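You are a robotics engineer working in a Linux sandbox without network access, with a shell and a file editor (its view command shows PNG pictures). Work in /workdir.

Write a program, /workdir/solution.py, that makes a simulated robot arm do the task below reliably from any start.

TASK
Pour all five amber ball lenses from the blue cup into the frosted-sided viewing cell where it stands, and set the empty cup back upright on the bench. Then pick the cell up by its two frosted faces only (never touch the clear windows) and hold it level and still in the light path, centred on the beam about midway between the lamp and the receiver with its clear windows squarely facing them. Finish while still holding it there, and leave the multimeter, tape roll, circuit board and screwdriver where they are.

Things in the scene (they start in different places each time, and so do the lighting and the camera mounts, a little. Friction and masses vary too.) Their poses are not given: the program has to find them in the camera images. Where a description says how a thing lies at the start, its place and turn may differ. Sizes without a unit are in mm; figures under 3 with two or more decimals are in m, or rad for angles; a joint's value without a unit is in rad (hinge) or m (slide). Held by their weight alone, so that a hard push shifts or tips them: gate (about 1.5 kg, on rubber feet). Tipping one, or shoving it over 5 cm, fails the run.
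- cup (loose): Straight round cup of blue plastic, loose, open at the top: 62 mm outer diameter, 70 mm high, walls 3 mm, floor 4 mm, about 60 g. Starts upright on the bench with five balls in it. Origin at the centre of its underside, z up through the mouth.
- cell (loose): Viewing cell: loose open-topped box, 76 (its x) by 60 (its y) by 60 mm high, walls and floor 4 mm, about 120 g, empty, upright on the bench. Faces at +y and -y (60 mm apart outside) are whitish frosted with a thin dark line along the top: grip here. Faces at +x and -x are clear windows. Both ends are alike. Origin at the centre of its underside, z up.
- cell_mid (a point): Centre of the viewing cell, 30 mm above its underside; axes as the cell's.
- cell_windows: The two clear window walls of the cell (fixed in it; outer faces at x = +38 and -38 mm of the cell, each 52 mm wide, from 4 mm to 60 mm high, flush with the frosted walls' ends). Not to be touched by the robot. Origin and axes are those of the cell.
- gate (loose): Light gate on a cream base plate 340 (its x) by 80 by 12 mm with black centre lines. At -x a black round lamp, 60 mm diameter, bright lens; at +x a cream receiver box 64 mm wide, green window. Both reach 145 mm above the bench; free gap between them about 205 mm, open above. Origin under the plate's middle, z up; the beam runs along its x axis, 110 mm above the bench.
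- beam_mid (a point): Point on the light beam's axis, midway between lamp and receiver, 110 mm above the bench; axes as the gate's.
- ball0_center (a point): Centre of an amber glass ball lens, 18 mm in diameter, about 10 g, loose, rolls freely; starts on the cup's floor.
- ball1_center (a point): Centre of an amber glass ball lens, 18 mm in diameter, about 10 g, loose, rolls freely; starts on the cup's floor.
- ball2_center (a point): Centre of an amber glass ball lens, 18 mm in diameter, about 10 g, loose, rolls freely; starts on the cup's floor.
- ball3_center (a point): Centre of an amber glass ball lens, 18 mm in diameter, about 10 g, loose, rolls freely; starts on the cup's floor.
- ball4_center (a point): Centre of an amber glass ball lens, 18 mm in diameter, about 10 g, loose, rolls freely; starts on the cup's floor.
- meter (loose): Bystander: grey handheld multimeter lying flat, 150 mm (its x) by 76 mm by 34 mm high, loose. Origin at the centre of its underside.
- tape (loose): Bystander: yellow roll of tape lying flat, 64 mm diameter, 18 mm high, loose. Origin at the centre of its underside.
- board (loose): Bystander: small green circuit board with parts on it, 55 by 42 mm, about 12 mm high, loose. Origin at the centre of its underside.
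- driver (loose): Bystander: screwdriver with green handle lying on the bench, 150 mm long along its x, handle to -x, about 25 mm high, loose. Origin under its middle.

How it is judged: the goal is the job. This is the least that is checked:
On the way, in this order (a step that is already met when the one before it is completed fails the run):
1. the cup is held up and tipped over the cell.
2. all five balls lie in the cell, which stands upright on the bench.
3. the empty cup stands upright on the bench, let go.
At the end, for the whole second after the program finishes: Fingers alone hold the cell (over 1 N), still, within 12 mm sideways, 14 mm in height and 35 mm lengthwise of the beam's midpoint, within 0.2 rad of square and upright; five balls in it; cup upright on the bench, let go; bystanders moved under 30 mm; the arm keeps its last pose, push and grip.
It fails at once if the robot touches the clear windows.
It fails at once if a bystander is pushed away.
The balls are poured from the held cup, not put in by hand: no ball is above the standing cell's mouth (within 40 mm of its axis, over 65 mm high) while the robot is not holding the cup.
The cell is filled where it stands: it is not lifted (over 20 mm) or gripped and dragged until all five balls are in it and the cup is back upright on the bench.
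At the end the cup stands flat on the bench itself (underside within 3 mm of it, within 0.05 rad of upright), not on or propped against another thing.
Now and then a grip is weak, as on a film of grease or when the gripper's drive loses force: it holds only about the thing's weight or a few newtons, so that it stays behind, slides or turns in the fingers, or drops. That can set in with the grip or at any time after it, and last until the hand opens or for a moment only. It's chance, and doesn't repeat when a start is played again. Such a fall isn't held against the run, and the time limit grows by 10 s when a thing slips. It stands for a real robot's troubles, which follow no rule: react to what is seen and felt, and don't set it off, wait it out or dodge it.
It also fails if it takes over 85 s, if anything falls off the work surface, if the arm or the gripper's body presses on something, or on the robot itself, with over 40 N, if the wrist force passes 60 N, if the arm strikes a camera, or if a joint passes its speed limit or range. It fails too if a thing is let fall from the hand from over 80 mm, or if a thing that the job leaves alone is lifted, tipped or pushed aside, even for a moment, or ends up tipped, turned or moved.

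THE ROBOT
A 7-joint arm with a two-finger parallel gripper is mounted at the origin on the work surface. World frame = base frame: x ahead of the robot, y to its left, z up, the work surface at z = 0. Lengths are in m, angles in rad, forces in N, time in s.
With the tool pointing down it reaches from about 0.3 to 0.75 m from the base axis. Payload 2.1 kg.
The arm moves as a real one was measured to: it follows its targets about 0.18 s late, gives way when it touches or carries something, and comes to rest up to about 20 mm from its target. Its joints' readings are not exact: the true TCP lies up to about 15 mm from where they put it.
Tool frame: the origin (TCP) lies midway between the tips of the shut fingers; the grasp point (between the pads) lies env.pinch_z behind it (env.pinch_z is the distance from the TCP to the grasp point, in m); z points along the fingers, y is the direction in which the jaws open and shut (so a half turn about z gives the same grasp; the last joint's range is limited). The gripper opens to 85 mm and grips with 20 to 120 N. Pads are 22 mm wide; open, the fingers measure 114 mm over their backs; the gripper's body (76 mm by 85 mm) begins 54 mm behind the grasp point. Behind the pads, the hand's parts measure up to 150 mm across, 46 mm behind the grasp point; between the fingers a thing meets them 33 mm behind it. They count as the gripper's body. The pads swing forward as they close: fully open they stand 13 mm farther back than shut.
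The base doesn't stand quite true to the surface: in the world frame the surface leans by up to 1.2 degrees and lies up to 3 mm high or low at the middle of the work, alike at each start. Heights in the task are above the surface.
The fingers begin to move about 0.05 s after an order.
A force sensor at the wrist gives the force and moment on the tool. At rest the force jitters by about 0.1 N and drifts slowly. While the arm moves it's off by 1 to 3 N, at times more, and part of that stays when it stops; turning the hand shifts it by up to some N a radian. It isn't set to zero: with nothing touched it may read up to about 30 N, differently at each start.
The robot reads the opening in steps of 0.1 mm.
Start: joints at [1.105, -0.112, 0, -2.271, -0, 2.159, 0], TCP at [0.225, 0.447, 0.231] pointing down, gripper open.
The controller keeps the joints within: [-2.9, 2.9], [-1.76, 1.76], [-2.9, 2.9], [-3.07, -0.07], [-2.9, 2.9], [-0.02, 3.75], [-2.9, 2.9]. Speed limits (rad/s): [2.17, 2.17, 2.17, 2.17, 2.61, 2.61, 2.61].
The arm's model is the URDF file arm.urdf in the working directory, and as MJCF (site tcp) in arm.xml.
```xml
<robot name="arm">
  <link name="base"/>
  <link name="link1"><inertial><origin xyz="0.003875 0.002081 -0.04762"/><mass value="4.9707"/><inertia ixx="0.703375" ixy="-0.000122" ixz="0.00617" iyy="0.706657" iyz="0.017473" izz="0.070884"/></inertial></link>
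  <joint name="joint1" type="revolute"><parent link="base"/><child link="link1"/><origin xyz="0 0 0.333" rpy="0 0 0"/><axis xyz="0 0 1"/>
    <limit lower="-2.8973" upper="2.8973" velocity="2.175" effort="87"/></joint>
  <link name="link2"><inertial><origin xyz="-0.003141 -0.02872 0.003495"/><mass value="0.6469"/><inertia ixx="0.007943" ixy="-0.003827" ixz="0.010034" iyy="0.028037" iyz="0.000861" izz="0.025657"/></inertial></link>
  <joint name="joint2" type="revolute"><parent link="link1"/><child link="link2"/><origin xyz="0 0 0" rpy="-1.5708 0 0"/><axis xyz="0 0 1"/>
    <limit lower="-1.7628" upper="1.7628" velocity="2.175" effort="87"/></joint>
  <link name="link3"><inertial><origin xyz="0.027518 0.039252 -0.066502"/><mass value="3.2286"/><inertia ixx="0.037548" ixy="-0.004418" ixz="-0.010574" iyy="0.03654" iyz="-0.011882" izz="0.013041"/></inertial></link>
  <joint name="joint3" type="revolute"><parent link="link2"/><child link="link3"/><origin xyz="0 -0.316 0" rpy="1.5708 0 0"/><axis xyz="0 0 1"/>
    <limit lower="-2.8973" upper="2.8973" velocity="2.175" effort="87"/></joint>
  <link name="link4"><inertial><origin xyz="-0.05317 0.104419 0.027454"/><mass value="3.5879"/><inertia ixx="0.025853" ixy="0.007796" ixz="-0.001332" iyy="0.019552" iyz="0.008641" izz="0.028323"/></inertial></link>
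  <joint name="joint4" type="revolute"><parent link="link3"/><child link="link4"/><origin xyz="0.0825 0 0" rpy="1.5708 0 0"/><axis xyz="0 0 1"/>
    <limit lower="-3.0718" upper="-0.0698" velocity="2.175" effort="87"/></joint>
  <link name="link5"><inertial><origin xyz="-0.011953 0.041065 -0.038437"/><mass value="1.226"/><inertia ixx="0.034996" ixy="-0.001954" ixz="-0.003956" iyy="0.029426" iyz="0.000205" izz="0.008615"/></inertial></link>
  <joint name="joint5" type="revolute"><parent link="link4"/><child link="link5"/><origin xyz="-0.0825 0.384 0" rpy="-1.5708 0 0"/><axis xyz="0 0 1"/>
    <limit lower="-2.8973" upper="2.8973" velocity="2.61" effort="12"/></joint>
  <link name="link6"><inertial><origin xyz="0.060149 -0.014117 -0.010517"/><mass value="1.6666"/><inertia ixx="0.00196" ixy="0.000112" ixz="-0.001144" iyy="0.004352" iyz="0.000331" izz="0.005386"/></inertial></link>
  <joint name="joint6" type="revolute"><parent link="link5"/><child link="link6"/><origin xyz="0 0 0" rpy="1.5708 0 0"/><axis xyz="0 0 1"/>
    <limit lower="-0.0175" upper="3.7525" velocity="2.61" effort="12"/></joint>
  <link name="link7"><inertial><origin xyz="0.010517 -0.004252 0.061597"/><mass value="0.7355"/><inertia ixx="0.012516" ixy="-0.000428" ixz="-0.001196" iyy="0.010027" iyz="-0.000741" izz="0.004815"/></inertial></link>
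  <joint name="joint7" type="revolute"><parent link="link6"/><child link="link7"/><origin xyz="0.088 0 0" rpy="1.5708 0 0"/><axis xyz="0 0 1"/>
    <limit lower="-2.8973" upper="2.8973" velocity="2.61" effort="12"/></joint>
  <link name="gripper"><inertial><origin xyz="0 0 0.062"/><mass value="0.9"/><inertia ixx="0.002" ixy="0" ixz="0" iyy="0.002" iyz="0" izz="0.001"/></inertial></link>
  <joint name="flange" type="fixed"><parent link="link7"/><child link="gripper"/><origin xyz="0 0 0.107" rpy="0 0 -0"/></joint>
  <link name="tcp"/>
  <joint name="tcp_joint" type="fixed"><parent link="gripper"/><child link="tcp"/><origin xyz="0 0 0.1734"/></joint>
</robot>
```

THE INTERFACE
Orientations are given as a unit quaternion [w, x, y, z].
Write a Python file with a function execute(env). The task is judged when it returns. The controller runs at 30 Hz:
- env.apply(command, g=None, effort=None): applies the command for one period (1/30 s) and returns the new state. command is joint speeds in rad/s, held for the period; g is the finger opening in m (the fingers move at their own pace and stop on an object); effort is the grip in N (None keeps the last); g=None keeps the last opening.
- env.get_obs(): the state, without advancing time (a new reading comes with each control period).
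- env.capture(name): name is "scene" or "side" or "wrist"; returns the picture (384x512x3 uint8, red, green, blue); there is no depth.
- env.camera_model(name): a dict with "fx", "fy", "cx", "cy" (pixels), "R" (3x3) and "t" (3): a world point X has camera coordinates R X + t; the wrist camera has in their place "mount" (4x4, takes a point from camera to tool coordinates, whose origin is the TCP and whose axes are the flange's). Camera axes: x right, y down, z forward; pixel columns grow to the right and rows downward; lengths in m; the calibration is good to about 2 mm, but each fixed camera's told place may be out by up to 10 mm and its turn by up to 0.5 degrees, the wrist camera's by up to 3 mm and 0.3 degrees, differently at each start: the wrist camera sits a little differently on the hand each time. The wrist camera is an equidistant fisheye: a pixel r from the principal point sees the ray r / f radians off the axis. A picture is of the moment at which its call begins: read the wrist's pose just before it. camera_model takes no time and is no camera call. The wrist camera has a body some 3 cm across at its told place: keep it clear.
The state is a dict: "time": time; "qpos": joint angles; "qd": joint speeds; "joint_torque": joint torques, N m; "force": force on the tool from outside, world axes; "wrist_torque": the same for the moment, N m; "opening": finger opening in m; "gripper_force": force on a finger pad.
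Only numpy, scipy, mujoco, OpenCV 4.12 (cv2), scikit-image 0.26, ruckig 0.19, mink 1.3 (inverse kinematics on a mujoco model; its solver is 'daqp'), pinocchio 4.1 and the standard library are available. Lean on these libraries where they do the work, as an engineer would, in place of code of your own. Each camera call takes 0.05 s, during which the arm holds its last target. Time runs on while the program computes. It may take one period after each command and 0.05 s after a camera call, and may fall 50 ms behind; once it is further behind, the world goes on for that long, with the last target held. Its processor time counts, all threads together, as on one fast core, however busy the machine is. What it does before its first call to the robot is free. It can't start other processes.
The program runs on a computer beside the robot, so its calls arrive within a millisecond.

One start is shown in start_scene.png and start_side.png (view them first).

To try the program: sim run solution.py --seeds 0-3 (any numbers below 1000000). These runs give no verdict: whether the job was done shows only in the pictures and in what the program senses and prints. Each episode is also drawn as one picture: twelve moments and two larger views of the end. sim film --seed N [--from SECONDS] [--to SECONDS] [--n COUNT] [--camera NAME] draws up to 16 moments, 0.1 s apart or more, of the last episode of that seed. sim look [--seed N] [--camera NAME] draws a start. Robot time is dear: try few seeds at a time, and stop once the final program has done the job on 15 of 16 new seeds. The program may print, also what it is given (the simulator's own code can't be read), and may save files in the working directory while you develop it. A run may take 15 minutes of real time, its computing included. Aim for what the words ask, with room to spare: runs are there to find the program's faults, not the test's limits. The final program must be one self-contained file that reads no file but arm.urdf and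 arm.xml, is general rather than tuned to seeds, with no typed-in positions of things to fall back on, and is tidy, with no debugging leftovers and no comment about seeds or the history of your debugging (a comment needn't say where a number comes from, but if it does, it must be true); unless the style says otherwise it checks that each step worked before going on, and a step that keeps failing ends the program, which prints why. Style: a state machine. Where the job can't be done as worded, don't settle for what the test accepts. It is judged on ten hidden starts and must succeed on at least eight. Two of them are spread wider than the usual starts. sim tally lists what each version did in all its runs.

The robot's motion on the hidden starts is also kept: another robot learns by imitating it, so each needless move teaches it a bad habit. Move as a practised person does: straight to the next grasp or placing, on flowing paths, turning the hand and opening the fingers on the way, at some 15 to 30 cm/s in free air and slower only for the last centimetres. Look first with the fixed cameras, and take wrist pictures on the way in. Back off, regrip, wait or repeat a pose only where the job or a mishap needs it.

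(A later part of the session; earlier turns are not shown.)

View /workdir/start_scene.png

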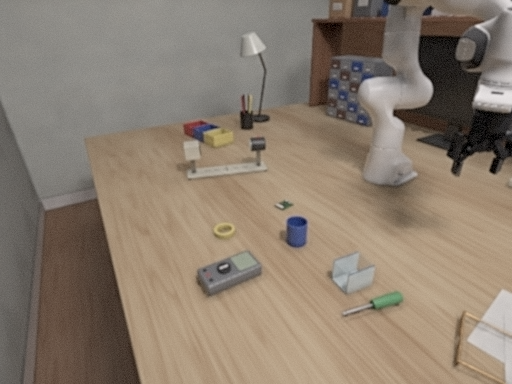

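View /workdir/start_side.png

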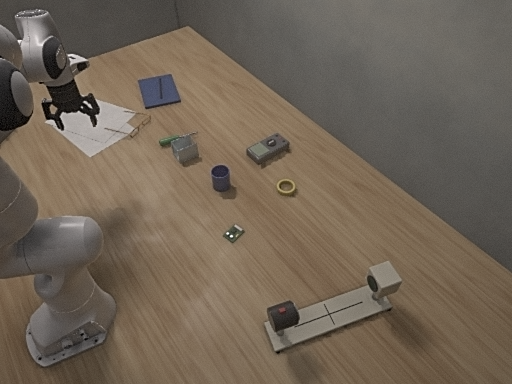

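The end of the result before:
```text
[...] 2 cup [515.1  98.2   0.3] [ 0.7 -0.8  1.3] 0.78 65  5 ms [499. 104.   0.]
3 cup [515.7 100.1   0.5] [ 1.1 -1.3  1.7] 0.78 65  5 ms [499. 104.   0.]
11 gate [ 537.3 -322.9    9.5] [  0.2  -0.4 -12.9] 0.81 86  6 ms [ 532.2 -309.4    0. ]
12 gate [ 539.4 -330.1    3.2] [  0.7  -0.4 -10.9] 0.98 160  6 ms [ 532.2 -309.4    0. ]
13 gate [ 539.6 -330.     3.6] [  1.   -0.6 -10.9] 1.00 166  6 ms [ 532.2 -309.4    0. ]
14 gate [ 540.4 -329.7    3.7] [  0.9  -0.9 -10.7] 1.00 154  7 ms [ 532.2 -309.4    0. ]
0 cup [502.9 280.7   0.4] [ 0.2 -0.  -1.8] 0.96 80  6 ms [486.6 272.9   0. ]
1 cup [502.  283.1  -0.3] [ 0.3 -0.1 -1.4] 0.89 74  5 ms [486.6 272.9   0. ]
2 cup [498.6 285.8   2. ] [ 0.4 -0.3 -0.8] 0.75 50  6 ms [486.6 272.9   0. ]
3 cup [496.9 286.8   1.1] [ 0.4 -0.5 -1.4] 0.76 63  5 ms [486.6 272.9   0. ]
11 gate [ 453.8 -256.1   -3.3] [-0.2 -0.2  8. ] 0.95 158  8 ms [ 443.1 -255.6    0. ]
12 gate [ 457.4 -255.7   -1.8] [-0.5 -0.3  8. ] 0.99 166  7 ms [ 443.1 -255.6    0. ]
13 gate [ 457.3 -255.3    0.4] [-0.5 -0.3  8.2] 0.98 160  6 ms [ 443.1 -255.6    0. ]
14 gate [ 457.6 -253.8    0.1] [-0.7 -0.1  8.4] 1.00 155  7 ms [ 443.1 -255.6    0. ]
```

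```bash
cd /workdir; cat > poursim.py <<'E'
import mujoco,numpy as np
from multiprocessing import Pool
def build(cyaw,damp,mu):
    w=''.join(f'<geom type="box" size=".0015 .005 .035" pos="{.0295*np.cos(a)} {.0295*np.sin(a)} .035" euler="0 0 {a}"/>' for a in np.arange(20)*np.pi/10+.1)
    b=''.join(f'<body pos="0 0 1"><freejoint/><geom size=".009" mass=".01" condim="6" friction="{mu} .002 .00005"/></body>' for i in range(5))
    return mujoco.MjModel.from_xml_string(f'''<mujoco><compiler angle="radian"/><option timestep=".001" cone="elliptic" integrator="implicitfast"/><default><geom solref=".006 {damp}" friction="{mu} .002 .00005"/></default><worldbody><geom type="plane" size="1 1 1"/>
<body euler="0 0 {cyaw}"><geom type="box" size=".038 .03 .002" pos="0 0 .002"/><geom type="box" size=".038 .002 .03" pos="0 .028 .03"/><geom type="box" size=".038 .002 .03" pos="0 -.028 .03"/><geom type="box" size=".002 .03 .03" pos=".036 0 .03"/><geom type="box" size=".002 .03 .03" pos="-.036 0 .03"/></body>
<body><freejoint/><inertial pos="0 0 0" mass="100" diaginertia="1 1 1"/><geom type="cylinder" size=".03 .002" pos="0 0 .002"/>{w}</body>{b}</worldbody></mujoco>''')
def run(a):
    back,rate,lift,ex,ey,seed=a;r=np.random.default_rng(seed)
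    m=build(r.uniform(0,np.pi),r.uniform(.4,1),r.uniform(.3,.9));d=mujoco.MjData(m)
    def P(th):
        D=np.degrees(th);lip=np.array([-np.interp(D,[0,45,65,120],[.06,.03,back,back])+ex,ey,np.interp(D,[0,45,60,70,80,90,120],[.13,.108,.092,.083,.076,.072,.072])+lift])
        R=np.array([[np.cos(th),0,np.sin(th)],[0,1,0],[-np.sin(th),0,np.cos(th)]]);return lip-R@[.031,0,.07]
    a0=r.uniform(0,7)
    for i in range(5): d.qpos[7+7*i:10+7*i]=P(0)+[.017*np.cos(a0+i*1.2566),.017*np.sin(a0+i*1.2566),.0131]
    th=0;t=0;hold=0;out=[None]*5
    while hold<.7:
        w=min(np.interp(np.degrees(th),[0,45,70,105,114],[1,1,rate,rate,0.1]),t*2) if th<np.radians(112) else 0
        hold+=.001*(w==0 and t>0)
        d.qpos[:3]=P(th);d.qpos[3:7]=[np.cos(th/2),0,np.sin(th/2),0];d.qvel[:3]=(P(th+w*.001)-P(th))/.001;d.qvel[3:6]=[0,w,0];d.qfrc_applied[2]=981
        mujoco.mj_step(m,d);th+=w*.001;t+=.001
        for i in range(5):
            if out[i] is None and d.qpos[9+7*i]<.062: out[i]=(np.degrees(th),d.qpos[7+7*i]-ex,d.qpos[8+7*i]-ey)
    p=d.qpos[7:].reshape(5,7)[:,:3]
    return (np.hypot(p[:,0],p[:,1])<.036).all(),[o for o in out if o]
if __name__=='__main__':
  with Pool(4) as p:
    for rate in (.3,.55):
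      for back in (.008,.014,.02):
        s=[]
        for lift,ex,ey in ((0,0,0),(0,.008,0),(0,-.008,0),(0,0,.008),(0,0,.014),(.008,.005,.005)):
            R=p.map(run,[(back,rate,lift,ex,ey,k) for k in range(24)]);s.append(sum(x[0] for x in R))
            if len(s)==1:o=np.array(sum((x[1] for x in R),[]))
        print(rate,back,s,np.percentile(o,[0,50,100],axis=0).T.round(3).tolist())
E
time python poursim.py
```

```text
0.3 0.008 [np.int64(9), np.int64(2), np.int64(15), np.int64(5), np.int64(2), np.int64(2)] [[97.798, 101.829, 105.946], [0.006, 0.015, 0.058], [-0.027, -0.001, 0.041]]
0.3 0.014 [np.int64(15), np.int64(8), np.int64(22), np.int64(13), np.int64(6), np.int64(6)] [[97.197, 101.717, 103.883], [0.0, 0.009, 0.047], [-0.025, -0.001, 0.036]]
0.3 0.02 [np.int64(22), np.int64(14), np.int64(22), np.int64(16), np.int64(11), np.int64(14)] [[97.764, 101.691, 103.866], [-0.005, 0.003, 0.028], [-0.025, -0.001, 0.037]]
0.55 0.008 [np.int64(2), np.int64(0), np.int64(12), np.int64(4), np.int64(2), np.int64(0)] [[102.26, 107.357, 111.241], [0.008, 0.018, 0.056], [-0.024, -0.001, 0.032]]
0.55 0.014 [np.int64(10), np.int64(2), np.int64(18), np.int64(4), np.int64(2), np.int64(1)] [[102.134, 107.245, 110.828], [0.004, 0.012, 0.052], [-0.025, 0.0, 0.033]]
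0.55 0.02 [np.int64(15), np.int64(5), np.int64(23), np.int64(14), np.int64(6), np.int64(5)] [[102.008, 107.257, 112.005], [-0.002, 0.006, 0.045], [-0.023, 0.0, 0.035]]

real	1m4.878s
user	4m9.251s
sys	0m0.195s
```

```bash
cd /workdir; python - <<'E'
s=open('poursim.py').read()
s=s.replace("back,rate,lift,ex,ey,seed=a","back,rate,lift,ex,ey,seed,cy=a").replace("build(r.uniform(0,np.pi)","build(cy").replace("[0,45,70,105,114],[1,1,rate,rate,0.1]","[0,60,85,99,104,114],[1,1,rate,rate,.4,0.4]").replace("[.13,.108,.092,.083,.076,.072,.072]","[.13,.108,.092,.080,.073,.068,.068]").replace("[.06,.03,back,back]","[.06,.04,back,back]").replace('timestep=".001"','timestep=".001"')
s=s[:s.index("if __name__")]+'''if __name__=='__main__':
  with Pool(4) as p:
    for cy,backs in ((0,(.022,.030,.038)),(.8,(.022,.030,.038)),(1.57,(.016,.023,.030))):
     for rate in (.12,.25):
      for back in backs:
        s=[]
        for lift,ex,ey in ((0,0,0),(0,.007,0),(0,-.007,0),(0,0,.007),(0,0,-.007),(.007,.003,.003)):
            R=p.map(run,[(back,rate,lift,ex,ey,k,cy) for k in range(20)]);s.append(int(sum(x[0] for x in R)))
            if len(s)==1:o=np.array(sum((x[1] for x in R),[]))
        print(cy,rate,back,s,np.percentile(o,[0,50,100],axis=0).T.round(3).tolist(),flush=True)
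'''
open('poursim.py','w').write(s)
E
time python poursim.py
```

```text
0 0.12 0.022 [11, 11, 11, 8, 12, 8] [[93.375, 96.496, 98.903], [-0.009, -0.005, 0.036], [-0.04, 0.001, 0.04]]
0 0.12 0.03 [11, 11, 11, 6, 11, 8] [[93.43, 96.5, 98.91], [-0.017, -0.013, 0.025], [-0.041, 0.001, 0.04]]
0 0.12 0.038 [11, 11, 4, 6, 11, 8] [[93.389, 96.489, 98.923], [-0.025, -0.021, 0.019], [-0.039, 0.001, 0.04]]
0 0.25 0.022 [16, 16, 16, 7, 11, 11] [[96.566, 100.479, 103.648], [-0.008, -0.002, 0.048], [-0.018, -0.0, 0.039]]
0 0.25 0.03 [16, 16, 16, 7, 11, 11] [[96.595, 100.479, 104.445], [-0.016, -0.01, 0.048], [-0.018, -0.001, 0.04]]
0 0.25 0.038 [17, 16, 8, 7, 11, 11] [[96.609, 100.495, 104.01], [-0.024, -0.018, 0.025], [-0.018, -0.0, 0.039]]
0.8 0.12 0.022 [20, 19, 20, 16, 19, 20] [[93.375, 96.438, 98.621], [-0.009, -0.005, 0.008], [-0.025, 0.001, 0.03]]
0.8 0.12 0.03 [19, 20, 8, 6, 19, 18] [[93.43, 96.472, 99.076], [-0.017, -0.013, 0.021], [-0.029, 0.001, 0.046]]
0.8 0.12 0.038 [5, 18, 0, 0, 12, 11] [[93.389, 96.661, 99.104], [-0.024, -0.018, 0.046], [-0.055, 0.0, 0.06]]
0.8 0.25 0.022 [20, 17, 20, 20, 17, 20] [[96.566, 100.37, 102.06], [-0.008, -0.002, 0.014], [-0.023, -0.0, 0.03]]
0.8 0.25 0.03 [20, 20, 18, 14, 20, 20] [[96.595, 100.336, 102.317], [-0.016, -0.01, 0.009], [-0.025, -0.001, 0.028]]
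0.8 0.25 0.038 [15, 20, 3, 1, 19, 17] [[96.609, 100.614, 104.674], [-0.024, -0.015, 0.033], [-0.027, -0.0, 0.052]]
1.57 0.12 0.016 [20, 20, 20, 14, 18, 19] [[93.395, 96.428, 98.676], [-0.003, 0.001, 0.015], [-0.025, 0.001, 0.026]]
1.57 0.12 0.023 [20, 20, 20, 14, 18, 19] [[93.375, 96.428, 98.628], [-0.01, -0.006, 0.007], [-0.025, 0.001, 0.026]]
1.57 0.12 0.03 [20, 20, 17, 14, 18, 19] [[93.43, 96.424, 98.655], [-0.017, -0.013, 0.0], [-0.025, 0.001, 0.026]]
1.57 0.25 0.016 [20, 19, 20, 17, 20, 17] [[96.581, 100.336, 102.158], [-0.002, 0.004, 0.018], [-0.025, -0.001, 0.026]]
1.57 0.25 0.023 [20, 20, 20, 18, 20, 19] [[96.581, 100.328, 102.158], [-0.009, -0.003, 0.015], [-0.025, -0.0, 0.026]]
1.57 0.25 0.03 [20, 20, 19, 18, 20, 20] [[96.595, 100.336, 102.06], [-0.016, -0.01, 0.007], [-0.025, -0.001, 0.026]]

real	3m41.543s
user	12m9.863s
sys	0m0.339s
```

```bash
cd /workdir; cat > solution.py <<'E'
"""Pour the ball lenses from the cup into the viewing cell, then hold the cell in the light beam.

The fixed cameras give a first estimate of where things are. The wrist camera refines it on the way
in, in the frame of the arm's own joint readings, and watches whatever the hand holds.
"""
import os

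import cv2
import mink
import mujoco
import numpy as np
import ruckig
from scipy.interpolate import BSpline

cv2.setNumThreads(1)

DT = 1 / 30
UP = np.array([0.0, 0.0, 1.0])
OPEN = 0.085
GRIP_FORCE = 60.0

CUP_GRIP = np.array([0.0, 0.0, 0.048])      # where the pads meet the cup, in its frame
CUP_LIP = np.array([-0.031, 0.0, 0.070])    # the point of the rim that the balls roll over
CUP_TILT = 0.87                             # the hand's lean when it holds the cup upright
CELL_GRIP = np.array([0.0, 0.0, 0.044])
CELL_MID = np.array([0.0, 0.0, 0.030])
BEAM_HEIGHT = 0.110

# The pour: cup's tilt in degrees, lip's distance short of its final place, lip's height, pace.
POUR = ((20, 0.050, 0.122, 1.0), (45, 0.022, 0.110, 1.0), (60, 0.006, 0.092, 0.9), (72, 0.0, 0.078, 0.6),
        (82, 0.0, 0.071, 0.4), (90, 0.0, 0.068, 0.27), (100, 0.0, 0.068, 0.27), (108, 0.0, 0.068, 0.4))


class Failure(Exception):
    """The job cannot go on."""


# ---------------------------------------------------------------- geometry

def pose(p=(0, 0, 0), yaw=0.0, tilt=0.0):
    """The frame at p, turned by yaw about z and then by tilt about its own y."""
    c, s, ct, st = np.cos(yaw), np.sin(yaw), np.cos(tilt), np.sin(tilt)
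    return np.array([[c * ct, -s, c * st, p[0]], [s * ct, c, s * st, p[1]], [-st, 0, ct, p[2]], [0, 0, 0, 1.0]])


def transform(T, points):
    return points @ T[:3, :3].T + T[:3, 3]


def yaw_of(T):
    return np.arctan2(-T[0, 1], T[1, 1])


def tilt_of(T):
    return np.arctan2(-T[2, 0], T[2, 2])


def heading(yaw):
    return np.array([np.cos(yaw), np.sin(yaw), 0.0])


def bearing(p):
    return np.arctan2(p[1], p[0])


def nearest(angle, to, period=np.pi):
    return to + (angle - to + period / 2) % period - period / 2


def towards(a, b, distance):
    """The point that lies this far from a, level with it, on the way to b; at most a third of the way."""
    d = (b - a) * [1, 1, 0]
    return a + d * min(distance / (np.linalg.norm(d) + 1e-9), 1 / 3)


def box(x, y, z):
    return np.array([[a, b, c] for a in x for b in y for c in z]) / 1000


def drum(radius, ends, sides=24):
    angles = np.arange(sides) * 2 * np.pi / sides
    return np.array([[radius * np.cos(a), radius * np.sin(a), z] for z in ends for a in angles]) / 1000


# A shape is a list of convex parts, given in mm. The cell's clear windows do not show and are left out.
CUP = [drum(31, (0, 70))]
CELL = [box((-38, 38), (26, 30), (0, 60)), box((-38, 38), (-30, -26), (0, 60)), box((-38, 38), (-30, 30), (0, 4))]
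METER = [box((-75, 75), (-38, 38), (0, 30))]
PLATE = [np.vstack([box((-170, 170), (-40, 40), (5, 10)), box((-168.3, 168.3), (-38.3, 38.3), (3, 12))])]
HEADS = [drum(30, (-163, -103), 12)[:, [2, 0, 1]] + BEAM_HEIGHT * UP, box((103, 163), (-32, 32), (78, 145)),
         box((-141, -125), (-8, 8), (12, 90)), box((125, 141), (-8, 8), (12, 90))]
# Points on the plate's black centre lines, and the lines' directions there.
_LINES = [(s * d * axis + 0.012 * UP, axis) for axis, length in zip(np.eye(3), (0.085, 0.026))
          for d in np.arange(0.008, length, length / 16) for s in (-1, 1)]
CROSS = tuple(np.array(column) for column in zip(*_LINES))


def pad_setback(opening):
    """How far the pads stand behind their shut position."""
    return 0.057 - np.sqrt(0.057 ** 2 - (opening / 2 - 0.005) ** 2)


def gripper_shape(opening):
    """The parts of the gripper that the wrist camera sees, in the tool frame."""
    w, back = 500 * opening, 1000 * pad_setback(opening)
    parts = [box((-20, 20), (-45, 45), (-130, -86))]
    for s in (-1, 1):
        parts += [box((-12, 12), (s * w, s * (w + 12)), (-back - 45, -back)),
                  box((-14, 14), (s * w, s * (w + 36)), (-back - 75, -back - 40)),
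                  np.vstack([box((-20, 20), (s * (w - 2), s * (w + 12)), (-back - 52,)),
                             box((-20, 20), (s * 3, s * 70), (-105,))])]
    return parts


# ---------------------------------------------------------------- vision

class View:
    """A picture and its camera. Things are told from the wood by colour ratios, which shadows leave alone."""

    def __init__(self, image, model, tool=None):
        self.rgb = cv2.GaussianBlur(image.astype(np.float32), (0, 0), 0.7)
        red, green, blue = cv2.split(cv2.log(self.rgb + 4))
        self.cool = blue - red
        self.blue = blue - green
        self.f = np.array([model["fx"], model["fy"]])
        self.c = np.array([model["cx"], model["cy"]])
        self.fisheye = tool is not None
        if self.fisheye:
            self.T = np.linalg.inv(tool @ np.asarray(model["mount"]))
        else:
            self.T = np.eye(4)
            self.T[:3, :3], self.T[:3, 3] = model["R"], model["t"]
        self.eye = -self.T[:3, :3].T @ self.T[:3, 3]

    def project(self, points):
        p = transform(self.T, points)
        if self.fisheye:
            r = np.hypot(p[..., 0], p[..., 1]) + 1e-9
            k = np.arctan2(r, p[..., 2]) / r
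        else:
            k = 1 / np.maximum(p[..., 2], 1e-3)
        return p[..., :2] * k[..., None] * self.f + self.c

    def mask(self, shape, T, origin=(0, 0), size=None):
        canvas = np.zeros(self.cool.shape if size is None else size[::-1], np.uint8)
        for part in shape:
            uv = self.project(transform(T, part)) - origin
            cv2.fillConvexPoly(canvas, cv2.convexHull(np.round(uv * 16).astype(np.int32)), 1, cv2.LINE_8, 4)
        return canvas


def sample(image, uv):
    return cv2.remap(image, uv.astype(np.float32), None, cv2.INTER_LINEAR, borderMode=cv2.BORDER_REPLICATE)


def grow(mask, pixels):
    return cv2.dilate(mask, np.ones((2 * pixels + 1,) * 2, np.uint8))


def relief(channel):
    """A colour channel less its value on the surrounding bench."""
    small = cv2.resize(channel, None, fx=0.25, fy=0.25, interpolation=cv2.INTER_AREA)
    bench = cv2.medianBlur(np.clip(small * 150 + 128, 0, 255).astype(np.uint8), 21)
    return channel - cv2.resize((bench.astype(np.float32) - 128) / 150, channel.shape[::-1])


def match(view, feature, shape, T, reach):
    """Slide the shape's silhouette over a feature image: the best correlation and its shift in pixels."""
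    uv = view.project(transform(T, np.vstack(shape)))
    corner = np.floor(uv.min(0)).astype(int) - 5
    size = np.ceil(uv.max(0)).astype(int) + 5 - corner
    template = cv2.GaussianBlur(view.mask(shape, T, corner, size).astype(np.float32), (0, 0), 1.0)
    window = cv2.getRectSubPix(feature, tuple(size + 2 * reach), tuple(corner + (size - 1) / 2))
    _, score, _, at = cv2.minMaxLoc(cv2.matchTemplate(window, template, cv2.TM_CCOEFF_NORMED))
    return score, np.array(at) - reach


def blobs(views, features, height, width, reach, count):
    """The places on the bench, within reach of the base, where both views show the most of a feature."""
    x, y = np.meshgrid(np.arange(0.15, 0.95, 0.01), np.arange(-0.65, 0.65, 0.01), indexing="ij")
    grid = np.dstack([x, y, np.full_like(x, height)])
    both = np.minimum(*[cv2.GaussianBlur(sample(f, v.project(grid)), (0, 0), width / 0.01)
                        for v, f in zip(views, features)])
    both[np.hypot(x, y) > reach] = 0
    peak = (both == grow(both, 3)) & (both > 0.01)
    return grid[peak][np.argsort(-both[peak])[:count]] * [1, 1, 0]


def place(views, features, shape, p, yaws, reach):
    """The best fit to both views of a shape standing near p: score, position and yaw."""
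    fits = [[match(v, f, shape, pose(p, yaw), reach) for v, f in zip(views, features)] for yaw in yaws]
    scores = [np.mean([score for score, _ in fit]) for fit in fits]
    best = int(np.argmax(scores))
    uv = np.hstack([v.project(p + 0.01 * np.eye(3, k=-1)) for v in views])
    shift = np.concatenate([shift for _, shift in fits[best]])
    step = np.linalg.lstsq((uv[1:] - uv[0]).T / 0.01, shift, rcond=None)[0]
    return scores[best], p + [*step, 0], yaws[best]


def survey(views):
    """Rough poses of the cup, gate, meter and cell from the fixed cameras. Each one found is blanked out."""
    cool = [np.clip(relief(v.cool), 0, 0.3) for v in views]
    blue = [np.clip(relief(v.blue - 0.5 * v.cool), 0, 0.15) for v in views]
    found = {}
    for name, shape, features, height, width, reach, count, turns, slide, least in (
            ("cup", CUP, blue, 0.035, 0.015, 0.85, 3, 1, 8, 0.7),
            ("gate", PLATE + HEADS, cool, 0.012, 0.05, 0.9, 2, 12, 18, 0.55),
            ("meter", METER, cool, 0.02, 0.03, 1.0, 2, 8, 12, 0.7),
            ("cell", CELL, cool, 0.03, 0.015, 0.85, 3, 12, 8, 0.65)):
        fits = [place(views, features, shape, p, bearing(p) + np.pi * (np.arange(turns) / turns - 0.5), slide)
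                for p in blobs(views, features, height, width, reach, count)]
        if not fits:
            continue
        score, p, yaw = max(fits, key=lambda fit: fit[0])
        if turns > 1:
            score, p, yaw = place(views, features, shape, p, yaw + np.linspace(-0.5, 0.5, 5) * np.pi / turns, 10)
        if score < least:
            continue
        found[name] = pose(p, yaw)
        for view, feature, rest in zip(views, features, cool):
            shift = match(view, feature, shape, found[name], 8)[1]
            rest[grow(view.mask(shape, found[name], -shift), 2) > 0] = 0
    return found


def outline(view, shape, T, spacing=0.004):
    """Points on a shape's silhouette and the edge directions there, in the shape's frame."""
    eye = transform(np.linalg.inv(T), view.eye)
    ahead = np.vstack(shape).mean(0) - eye
    ahead /= np.linalg.norm(ahead)
    right = np.cross(view.T[1, :3] @ T[:3, :3], ahead)
    right /= np.linalg.norm(right)
    axes = np.array([right, np.cross(ahead, right)]).T

    def flat(p):
        return (p - eye) @ axes / np.maximum((p - eye) @ ahead, 1e-3)[:, None]

    rings = [part[cv2.convexHull(flat(part).astype(np.float32), returnPoints=False).ravel()] for part in shape]
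    points, directions = [], []
    for ring in rings:
        step = np.roll(ring, -1, 0) - ring
        length = np.linalg.norm(step, axis=1)
        start = np.cumsum(length) - length
        s = np.arange(spacing / 2, length.sum(), spacing)
        edge = np.searchsorted(start, s) - 1
        along = step[edge] / length[edge, None]
        p = ring[edge] + along * (s - start[edge])[:, None]
        free = np.ones(len(p), bool)
        for other in (flat(other) for other in rings if other is not ring):
            side = np.roll(other, -1, 0) - other
            out = side[:, ::-1] * [1, -1] / (np.linalg.norm(side, axis=1)[:, None] + 1e-12)
            free &= (flat(p) @ out.T - (other * out).sum(1)).max(1) > 0.004
        points.append(p[free])
        directions.append(along[free])
    return np.vstack(points), np.vstack(directions)


def summit(profiles, k):
    """The sub-pixel place of each profile's peak at index k."""
    rows, k = np.arange(len(k)), np.clip(k, 1, profiles.shape[1] - 2)
    a, b, c = profiles[rows, k - 1], profiles[rows, k], profiles[rows, k + 1]
    return k + np.clip(0.5 * (c - a) / np.maximum(2 * b - a - c, 1e-6), -0.5, 0.5)


def seek(view, feature, uv, normal, reach, hidden):
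    """Search along each normal for the feature's edge, or with no feature for a dark line.

    Returns the offsets in pixels, which of them were found, and which points were in view.
    """
    s = np.arange(-reach - 4, reach + 5)
    grid = (uv[:, None] + s[:, None] * normal[:, None]).astype(np.float32)
    rgb = sample(view.rgb, grid)
    covered = cv2.remap(hidden, grid, None, cv2.INTER_NEAREST, borderValue=1)
    clear = cv2.dilate(covered, np.ones((1, 7), np.uint8))[:, 4:-4] == 0
    rows, in_view = np.arange(len(uv)), clear[:, reach]
    if feature is None:
        light = np.log(rgb.mean(2) + 4)
        depth = (np.minimum(light[:, :-8], light[:, 8:]) - light[:, 4:-4]) * clear
        k = depth.argmax(1)
        return summit(-light, k + 4) + s[0], in_view & (depth[rows, k] > 0.25), in_view
    f = sample(feature, grid)
    step = (f[:, 1:-7] + f[:, 2:-6] - f[:, 6:-2] - f[:, 7:-1]) / 2 * clear
    k = (step * (1 - 0.4 * np.abs(s[4:-4]) / reach)).argmax(1)
    slope = np.pad(np.linalg.norm(rgb[:, 2:] - rgb[:, :-2], axis=2), ((0, 0), (1, 1)))
    sharpest = (slope * (np.abs(s - s[k + 4, None]) <= 2)).argmax(1)
    return summit(slope, sharpest) + s[0], in_view & (step[rows, k] > 0.06), in_view


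def refine(view, shape, feature, T, spread, hidden, reach, lines=None):
    """Fit a shape's silhouette and dark lines to a view, starting from pose T.

    spread says how far T may be out, along and about its own axes. Returns the pose, the share of
    the visible outline that fits, and the number of points that do.
    """
    centre = np.vstack(shape).mean(0)

    def moved(x):
        D = np.eye(4)
        D[:3, :3] = cv2.Rodrigues(x[3:])[0]
        D[:3, 3] = x[:3] + centre - D[:3, :3] @ centre
        return T @ D

    def miss(x):
        return ((view.project(transform(moved(x), points)) - seen) * normals).sum(1)

    x = np.zeros(6)
    for span in (reach, max(reach // 2, 5), 5, 3):
        now, matches = moved(x), []
        for p, along, f in [(*outline(view, shape, now), feature)] + ([(*lines, None)] if lines else []):
            uv = view.project(transform(now, p))
            tangent = view.project(transform(now, p + 1e-3 * along)) - uv
            normal = tangent[:, ::-1] * [1, -1] / (np.linalg.norm(tangent, axis=1)[:, None] + 1e-9)
            offset, found, in_view = seek(view, f, uv, normal, span, hidden)
            matches.append((p[found], normal[found], (uv + offset[:, None] * normal)[found], in_view))
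        points, normals, seen, visible = (np.concatenate(column) for column in zip(*matches))
        if len(points) < 15:
            return T, 0.0, 0
        residual = miss(x)
        J = np.array([miss(x + 1e-5 * e) - residual for e in np.eye(6)]).T / 1e-5
        step = np.zeros(6)
        for scale in np.geomspace(span / 2, max(0.7, span / 10), 6):
            w = 0.25 / (1 + ((residual + J @ step) / scale) ** 2) ** 2
            step = -np.linalg.solve(J.T @ (J * w[:, None]) + np.diag(spread ** -2.0),
                                    J.T @ (w * residual) + x / spread ** 2)
        x = x + step
    good = int((np.abs(miss(x)) < 1.5).sum())
    return moved(x), good / visible.sum(), good


class Thing:
    """A thing of the job, with its latest pose."""

    def __init__(self, name, shape, T, width=None, lines=None, overhang=()):
        self.name, self.shape, self.T = name, shape, T
        self.width, self.lines, self.overhang = width, lines, overhang
        self.seen_at = None     # where the wrist camera was when it last saw the thing
        self.in_hand = None     # its pose in the hand's frame while it is held

    @property
    def p(self):
        return self.T[:3, 3]

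    def feature(self, view):
        return np.minimum(view.blue, 0.05) if self.shape is CUP else np.minimum(view.cool, 0.05)

    def track(self, view, hidden):
        """Refine the pose of the standing thing from a wrist view; False if the view does not show it."""
        centre = transform(self.T, np.vstack(self.shape).mean(0))
        distance = np.linalg.norm(centre - view.eye)
        if distance > 0.45 or np.any(np.abs(view.project(centre) - view.c) > view.c - 10):
            return False
        doubt = 0.03 if self.seen_at is None else min(0.02, 0.005 + 0.05 * np.linalg.norm(view.eye - self.seen_at))
        if self.overhang:
            hidden = hidden | grow(view.mask(self.overhang, self.T), 6)
        spread = np.array([doubt / 2] * 3 + [0.012, 0.012, 5 * doubt])
        T, share, count = refine(view, self.shape, self.feature(view), pose(self.p, yaw_of(self.T)), spread, hidden,
                                 int(doubt / distance * view.f[0]) + 3, self.lines)
        if share < 0.55 or count < 35 or np.linalg.norm(T[:3, 3] - self.p) > 1.5 * doubt + 0.005:
            return False
        self.T, self.seen_at = T, view.eye
        return True

    def track_in_hand(self, view, hidden, hand):
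        """Refine the pose of the held thing from a wrist view; False if it is not where it was."""
        spread = np.array([0.005, 0.001, 0.005, 0.01, 0.12, 0.01])
        T, share, count = refine(view, self.shape, self.feature(view), hand @ self.in_hand, spread, hidden, 12)
        if share < 0.5 or count < 25:
            return False
        local = np.linalg.inv(hand) @ T
        self.in_hand = pose(local[:3, 3], 0.0, tilt_of(local))
        return True


# ---------------------------------------------------------------- motion

def waypoint(p, yaw, tilt=0.0, pace=1.0):
    """The hand's place (between the pads), yaw and tilt, and the share of full speed to pass it at."""
    return np.array([*p, yaw, tilt, pace])


class Arm:
    """Drives the hand along smooth paths. At yaw and tilt zero it points down, the camera on its -x side."""

    LAG = 0.18
    SPEEDS = np.array([0.28, 0.28, 0.28, 1.3, 1.0])     # full speed in x, y, z, yaw and tilt
    JOINT_SPEEDS = np.array([2.17] * 4 + [2.61] * 3)
    STICTION = np.array([0.006, 0.018, 0.008, 0.024, 0.017, 0.018, 0.026])   # target lead that starts a joint moving

    def __init__(self, env):
        self.env = env
        self.model = mujoco.MjModel.from_xml_path(os.path.join(os.path.dirname(os.path.abspath(__file__)), "arm.xml"))
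        self.measured, self.planned, self.trial = (mink.Configuration(self.model) for _ in range(3))
        self.reach_task = mink.FrameTask("tcp", "site", position_cost=1.0, orientation_cost=0.3, lm_damping=0.05)
        self.posture_task = mink.PostureTask(self.model, cost=[1e-3, 1e-3, 1e-2, 1e-3, 1e-3, 1e-3, 1e-3])
        self.hand_to_tool = np.diag([1.0, -1, -1, 1]) @ pose((0, 0, env.pinch_z + pad_setback(0.061)))
        self.wrist_model = env.camera_model("wrist")
        self.obs = env.get_obs()
        q = np.array(self.obs["qpos"])
        self.planned.update(q)
        self.posture_task.set_target(q)
        self.target = q.copy()
        self.history = [(self.time, q)]
        self.drag, self.trim = np.zeros(7), np.zeros(7)
        self.opening = OPEN
        hand = self.hand
        self.plan = waypoint(hand[:3, 3], yaw_of(hand), tilt_of(hand))

    @property
    def time(self):
        return self.obs["time"]

    @property
    def tool(self):
        self.measured.update(np.array(self.obs["qpos"]))
        return self.measured.get_transform_frame_to_world("tcp", "site").as_matrix()

    @property
    def hand(self):
        return self.tool @ np.linalg.inv(self.hand_to_tool)

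    @property
    def error(self):
        return np.linalg.norm(self.hand[:3, 3] - self.plan[:3])

    def solve(self, configuration, point, iterations):
        self.reach_task.set_target(mink.SE3.from_matrix(pose(point[:3], *point[3:5]) @ self.hand_to_tool))
        for _ in range(iterations):
            step = mink.solve_ik(configuration, [self.reach_task, self.posture_task], 1.0, "daqp", 1e-6)
            configuration.integrate_inplace(step, 1.0)
        return configuration.q

    def can_reach(self, point):
        """Whether the arm takes this pose well within its joint ranges, the elbow still bent."""
        azimuth = bearing(point)
        self.trial.update(np.array([azimuth, 0.4, 0, -1.9, 0, 2.3, np.clip(azimuth - point[3], -2.5, 2.5)]))
        q = self.solve(self.trial, point, 10)
        low, high = self.model.jnt_range.T
        return (np.linalg.norm(self.reach_task.compute_error(self.trial)) < 0.005 and q[3] < -0.75
                and np.all((q > low + 0.2) & (q < high - 0.2)))

    def step(self, point=None, ahead=0.0):
        """One control period towards a point of the plan; the arm should be there LAG later."""
        if point is not None:
            self.plan = point
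        q = self.solve(self.planned, self.plan, 2)
        self.drag = np.clip(self.drag + (q - self.history[-1][1]) / 0.004, -1, 1)
        self.history = self.history[-15:] + [(self.time + DT + ahead, q)]
        times, past = zip(*self.history)
        due = np.array([np.interp(self.time - self.LAG, times, joint) for joint in np.transpose(past)])
        error = due - self.obs["qpos"]
        self.trim = np.clip(self.trim + 2.0 * DT * np.clip(error, -0.01, 0.01), -0.025, 0.025)
        low, high = self.model.jnt_range.T
        wanted = np.clip(q + self.STICTION * self.drag + 0.6 * error + self.trim, low + 0.03, high - 0.03)
        command = (wanted - self.target) / DT
        command /= max(1.0, np.max(np.abs(command) / self.JOINT_SPEEDS) / 0.9)
        self.target = self.target + command * DT
        self.obs = self.env.apply(command, g=self.opening, effort=GRIP_FORCE)

    def photograph(self):
        """A wrist view, the mask of the gripper in it, and the hand's pose at that moment."""
        self.obs = self.env.get_obs()
        tool, hand, opening = self.tool, self.hand, min(self.obs["opening"], OPEN)
        view = View(self.env.capture("wrist"), self.wrist_model, tool)
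        self.obs = self.env.get_obs()
        return view, view.mask(gripper_shape(opening), tool), hand

    def follow(self, route, look=None, feel=None, within=0.004, every=0.3):
        """Move along the spline of route()'s waypoints, which are re-read after each look.

        look() is called every so often and feel() at each period. If one returns something, the move
        ends at once and returns it.
        """
        start = np.append(self.plan[:5], 1.0)
        goal = np.array([start, *route()])
        points, easing = goal.copy(), goal.copy()
        degree = min(2, len(points) - 1)
        knots = np.r_[[0] * degree, np.linspace(0, 1, len(points) - degree + 1), [1] * degree]
        basis = BSpline(knots, np.eye(len(points)), degree)
        u = np.linspace(0, 1, 200)
        path = basis(u) @ points
        seconds = np.linalg.norm(np.diff(path[:, :5], axis=0) / self.SPEEDS, axis=1) / path[1:, 5]
        seconds = np.r_[0, np.cumsum(seconds + 1e-6)]
        limits, timing = ruckig.InputParameter(1), ruckig.Trajectory(1)
        limits.target_position = [seconds[-1]]
        limits.max_velocity, limits.max_acceleration, limits.max_jerk = [1.0], [2.0], [7.0]
        ruckig.Ruckig(1).calculate(limits, timing)

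        clock, before, next_look = 0.0, self.time, self.time + every / 2
        while clock < timing.duration + 0.1 or (self.error > within and clock < timing.duration + 1.0):
            looking = look is not None and self.time >= next_look
            ahead = 0.025 * looking     # the target stands still during a picture, so it is sent half of that early
            easing += 0.35 * (goal - easing)
            points += 0.35 * (easing - points)
            progress = timing.at_time(min(clock + DT + ahead, timing.duration))[0][0]
            self.step(basis(np.interp(progress, seconds, u)) @ points, ahead)
            event = feel and feel()
            if looking and not event:
                event = look()
                goal[1:] = route()
                next_look = self.time + every
            if event:
                return event
            clock, before = clock + min(self.time - before, 0.1), self.time
        return None

    def set_fingers(self, opening, until):
        """Open or shut the fingers, waiting for the condition on the arm's state; False if it does not come."""
        self.opening = opening
        deadline = self.time + 1.2
        while self.time < deadline:
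            self.step()
            if until(self.obs):
                return True
        return False


def headroom(point, obstacles):
    """The least height of the hand, camera and wrist over the (pose, half sizes, height) obstacles below them."""
    balls = np.array([[0, 0, 0.04, 0.05], [0, 0, 0.09, 0.055], [-0.073, 0, 0.12, 0.025], [0, 0, 0.14, 0.05],
                      [0.03, 0, 0.19, 0.06], [0, 0, 0.24, 0.08], [0, 0, 0.30, 0.10]])
    centres = transform(pose(point[:3], *point[3:5]), balls[:, :3])
    gaps = [np.linalg.norm(np.maximum(np.abs(transform(np.linalg.inv(T), centres)) - half, 0), axis=1) - balls[:, 3]
            for T, half in obstacles]
    return np.min(gaps)


# ---------------------------------------------------------------- the job

class Job:
    """The state machine. Each state does one step, checks it, and returns the next state."""

    def __init__(self, env):
        self.env = env
        self.arm = Arm(env)
        self.cup = self.cell = self.gate = None
        self.grasp_yaw = self.pour_yaw = None

    def run(self):
        state = self.find_things
        while state is not None:
            print(f"{self.arm.time:5.1f} s  {state.__name__}")
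            state = state()

    def look(self, *things):
        view, hidden, hand = self.arm.photograph()
        for held in (thing for thing in (self.cup, self.cell) if thing.in_hand is not None):
            held.track_in_hand(view, hidden, hand)
            hidden = hidden | grow(view.mask(held.shape, hand @ held.in_hand), 2)
        for thing in things:
            thing.track(view, hidden)

    def holding(self, thing, point, at, yaw, tilt=0.0, pace=1.0):
        """The waypoint that puts a point of the held thing at a place, the thing at this yaw and tilt."""
        hand_tilt = tilt - tilt_of(thing.in_hand)
        offset = transform(pose((0, 0, 0), yaw, hand_tilt) @ thing.in_hand, point)
        return waypoint(at - offset, yaw, hand_tilt, pace)

    def grip(self, thing):
        hand = self.arm.hand
        self.arm.set_fingers(0.0, lambda obs: obs["gripper_force"] > 0.4 * GRIP_FORCE)
        local = np.linalg.inv(hand) @ pose(thing.p, yaw_of(hand))
        thing.in_hand = pose(local[:3, 3] * [1, 0, 1], 0.0, tilt_of(local))

    def find_things(self):
        views = [View(self.env.capture(name), self.env.camera_model(name)) for name in ("side", "scene")]
        found = survey(views)
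        self.cup = Thing("cup", CUP, found["cup"], 0.062)
        self.cell = Thing("cell", CELL, found["cell"], 0.060)
        self.gate = Thing("gate", PLATE, found["gate"], lines=CROSS, overhang=HEADS)
        heads = [(self.gate.T @ pose((x, 0, 0)), (0.035, 0.035, 0.145)) for x in (-0.135, 0.135)]
        cell = (self.cell.T, (0.038, 0.030, 0.060))

        def choose(ideal, poses, obstacles):
            for turn in sorted(np.radians(np.arange(-90, 91, 10)), key=abs):
                points = poses(ideal + turn)
                if all(headroom(p, obstacles) > 0.025 for p in points) and all(map(self.arm.can_reach, points)):
                    return ideal + turn
            raise Failure("no way to hold the cup that is within reach and clear of the other things")

        across = nearest(yaw_of(self.cell.T) + np.pi / 2, bearing(self.cell.p) + 1.3)
        self.pour_yaw = choose(across, lambda yaw: [
            waypoint(self.cell.p + 0.09 * heading(yaw) + 0.11 * UP, yaw, CUP_TILT - 0.35),
            waypoint(self.cell.p + 0.045 * heading(yaw) + 0.105 * UP, yaw, CUP_TILT - 2.0)], heads)
        self.grasp_yaw = choose(np.clip(self.pour_yaw, bearing(self.cup.p) + 0.6, bearing(self.cup.p) + 1.7),
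                                lambda yaw: [waypoint(self.cup.p + CUP_GRIP, yaw, CUP_TILT)], heads + [cell])
        print(np.degrees([across, self.pour_yaw, self.grasp_yaw]))
        self.arm.obs = self.env.get_obs()
        return self.grasp_cup

    def grasp_cup(self):
        yaw = self.grasp_yaw
        back = 0.9 * UP + 0.44 * heading(yaw)

        def route():
            return [waypoint(self.cup.p + CUP_GRIP + d * back, yaw, CUP_TILT, pace)
                    for d, pace in ((0.11, 1.0), (0.03, 0.7), (0.0, 0.5))]

        self.arm.follow(route, lambda: self.look(self.cup, self.cell))
        self.grip(self.cup)
        return self.pour

    def lip_place(self):
        yaw = self.pour_yaw
        along = abs(np.cos(yaw - yaw_of(self.cell.T)))
        return self.cell.p + (0.023 + 0.004 * along) * heading(yaw)

    def pouring(self, degrees, short, height, pace=1.0):
        at = self.lip_place() + short * heading(self.pour_yaw) + height * UP
        return self.holding(self.cup, CUP_LIP, at, self.pour_yaw, -np.radians(degrees), pace)

    def carry_height(self):
        """How high the cup's underside travels: over the cell if it has to cross it, else over the bystanders."""
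        entry = self.lip_place() + 0.09 * heading(self.pour_yaw)
        way = np.linspace(self.cup.p, entry, 30)
        return 0.085 if np.min(np.linalg.norm((way - self.cell.p)[:, :2], axis=1)) < 0.10 else 0.058

    def carrying(self, height):
        """Waypoints from above the cup's place on the bench to where the tipping starts, the cup upright."""
        above = self.cup.p + height * UP
        entry = self.lip_place() + 0.095 * heading(self.pour_yaw) + height * UP
        places = [above - 0.2 * height * UP, towards(above, entry, 0.06), towards(entry, above, 0.03)]
        shares = (0.0, 0.2, 0.9)
        return [self.holding(self.cup, np.zeros(3), p, self.grasp_yaw + k * (self.pour_yaw - self.grasp_yaw))
                for p, k in zip(places, shares)]

    def pour(self):
        height = self.carry_height()
        self.arm.follow(lambda: self.carrying(height) + [self.pouring(*row) for row in POUR], lambda: self.look(self.cell))
        for _ in range(6):
            self.arm.step()
        self.look(self.cell)
        return self.return_cup

    def return_cup(self):
        height = self.carry_height()

        def route():
            return ([self.pouring(80, 0.004, 0.085), self.pouring(50, 0.02, 0.115), self.pouring(20, 0.05, 0.125)]
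                    + self.carrying(height)[::-1]
                    + [self.holding(self.cup, np.zeros(3), self.cup.p + z * UP, self.grasp_yaw, pace=0.4) for z in (0.012, -0.001)])

        self.arm.follow(route, lambda: self.look(self.cell), within=0.003)
        self.cup.in_hand = None
        self.arm.set_fingers(OPEN, lambda obs: obs["opening"] > 0.074)
        return self.grasp_cell

    def grasp_cell(self):
        start = self.arm.plan.copy()
        clear = start[:3] + 0.08 * UP + 0.02 * heading(start[3])

        def route():
            yaw = nearest(yaw_of(self.cell.T), bearing(self.cell.p))
            grip = self.cell.p + CELL_GRIP
            return [waypoint(start[:3] + 0.5 * (clear - start[:3]), *start[3:5]), waypoint(clear + 0.02 * UP, *start[3:5])] + [
                waypoint(grip + d * UP, yaw, 0.0, pace) for d, pace in ((0.11, 1.0), (0.04, 0.6), (0.0, 0.5))]

        self.arm.follow(route, lambda: self.look(self.cup, self.cell))
        self.grip(self.cell)
        return self.present

    def present(self):
        start_yaw = self.arm.plan[3]

        def route():
            yaw = nearest(yaw_of(self.gate.T), bearing(self.gate.p))
            side = heading(yaw + np.pi / 2)
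            side *= np.sign(side @ (self.cell.p - self.gate.p))
            beam = self.gate.p + BEAM_HEIGHT * UP
            above, door = self.cell.p + 0.125 * UP, beam + 0.125 * side + 0.012 * UP
            places = [above - 0.02 * UP, towards(above, door, 0.06), towards(door, above, 0.1), door, beam + 0.04 * side, beam]
            shares = (0.0, 0.2, 0.7, 1.0, 1.0, 1.0)
            paces = (1.0, 1.0, 1.0, 0.9, 0.7, 0.5)
            return [self.holding(self.cell, CELL_MID, p, start_yaw + k * (yaw - start_yaw), pace=pace)
                    for p, k, pace in zip(places, shares, paces)]

        self.arm.follow(route, lambda: self.look(self.gate), within=0.002)
        for _ in range(10):
            self.arm.step()
        self.look(self.gate)
        return None


def execute(env):
    try:
        Job(env).run()
    except Failure as reason:
        print(f"Stopped: {reason}")
E
cat > harness.txt <<'E'

# ======== development harness
import pickle as _pk, time as _tm, traceback as _tb
_execute = execute
class _Env:
    def __init__(s, env): s.e=env; s.pinch_z=env.pinch_z; s.log=[]; s.pics=[]; s.job=None
    def apply(s,c,g=None,effort=None):
        o=s.e.apply(c,g=g,effort=effort); a=s.job.arm
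        s.log.append(dict(o,cmd=np.array(c),plan=a.plan.copy(),ref=a.history[-1],g=g)); return o
    def get_obs(s): return s.e.get_obs()
    def camera_model(s,n): return s.e.camera_model(n)
    def capture(s,n):
        o=s.e.get_obs(); im=s.e.capture(n); s.pics.append(dict(n=n,im=im,o=o,m=s.e.camera_model(n),tool=s.job.arm.tool,ev=[],fits=[])); return im
def execute(env):
    E=_Env(env)
    ji=Job.__init__
    def init(s,e): E.job=s; ji(s,e)
    Job.__init__=init
    global refine
    r0=refine
    def rf(view,shape,feature,T,*a,**k):
        r=r0(view,shape,feature,T,*a,**k); E.pics[-1]['fits'].append(('cup' if shape is CUP else 'cell' if shape is CELL else 'gate',T,r)); return r
    refine=rf
    for nm in ('track','track_in_hand'):
        def wrap(f,nm):
            def g(s,*a,**k):
                pre=(s.T.copy(),None if s.in_hand is None else s.in_hand.copy()); r=f(s,*a,**k); E.pics[-1]['ev'].append((nm,s.name,r,pre,s.T.copy(),None if s.in_hand is None else s.in_hand.copy())); return r
            return g
        setattr(Thing,nm,wrap(getattr(Thing,nm),nm))
    try: _execute(E)
    except Exception: print(_tb.format_exc())
    finally:
        tag='%d'%(_tm.time()*1000%1e9); print('LOG',tag)
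        fin={n:(env.capture(n),env.camera_model(n)) for n in ('side','scene','wrist')}
        _pk.dump(dict(log=E.log,pics=E.pics,fin=fin,obs=env.get_obs()),open('/workdir/data/r_%s.pkl'%tag,'wb'))
E
cat > dev.sh <<'E'
cat solution.py harness.txt > dev.py; sim run dev.py --seeds $1 > out.txt; cat out.txt
python - <<'P'
import re,os
s=None
for l in open('/workdir/out.txt'):
    m=re.match(r'seed (\d+):',l)
    if m:s=m[1]
    m=re.search(r'LOG (\d+)',l)
    if m: os.rename('/workdir/data/r_%s.pkl'%m[1],'/workdir/data/run%s.pkl'%s)
P
E
bash dev.sh 0-1
```

```text
seed 0: ran (27.96 s, 0.24 s of it while the program computed)
  peaks (forces smoothed over 0.04 s; joint_speed as a share of its limit): {'wrist_N': 20.38, 'joint_speed': 0.88}
  printed:
      0.0 s  find_things
    [92.40818544 92.40818544 92.40818544]
      0.2 s  grasp_cup
      4.2 s  pour
     10.4 s  return_cup
     16.3 s  grasp_cell
     22.0 s  present
    LOG 214158956
seed 1: ran (27.48 s, 0.15 s of it while the program computed)
  peaks (forces smoothed over 0.04 s; joint_speed as a share of its limit): {'wrist_N': 21.82, 'joint_speed': 0.91}
  printed:
      0.0 s  find_things
    [78.40782459 78.40782459 78.40782459]
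      0.2 s  grasp_cup
      4.8 s  pour
     11.4 s  return_cup
     16.9 s  grasp_cell
     21.9 s  present
    LOG 214162804
seed 0 drawn, picture: /workdir/pics/film_47_0.png
seed 1 drawn, picture: /workdir/pics/film_47_1.png
2 run
```

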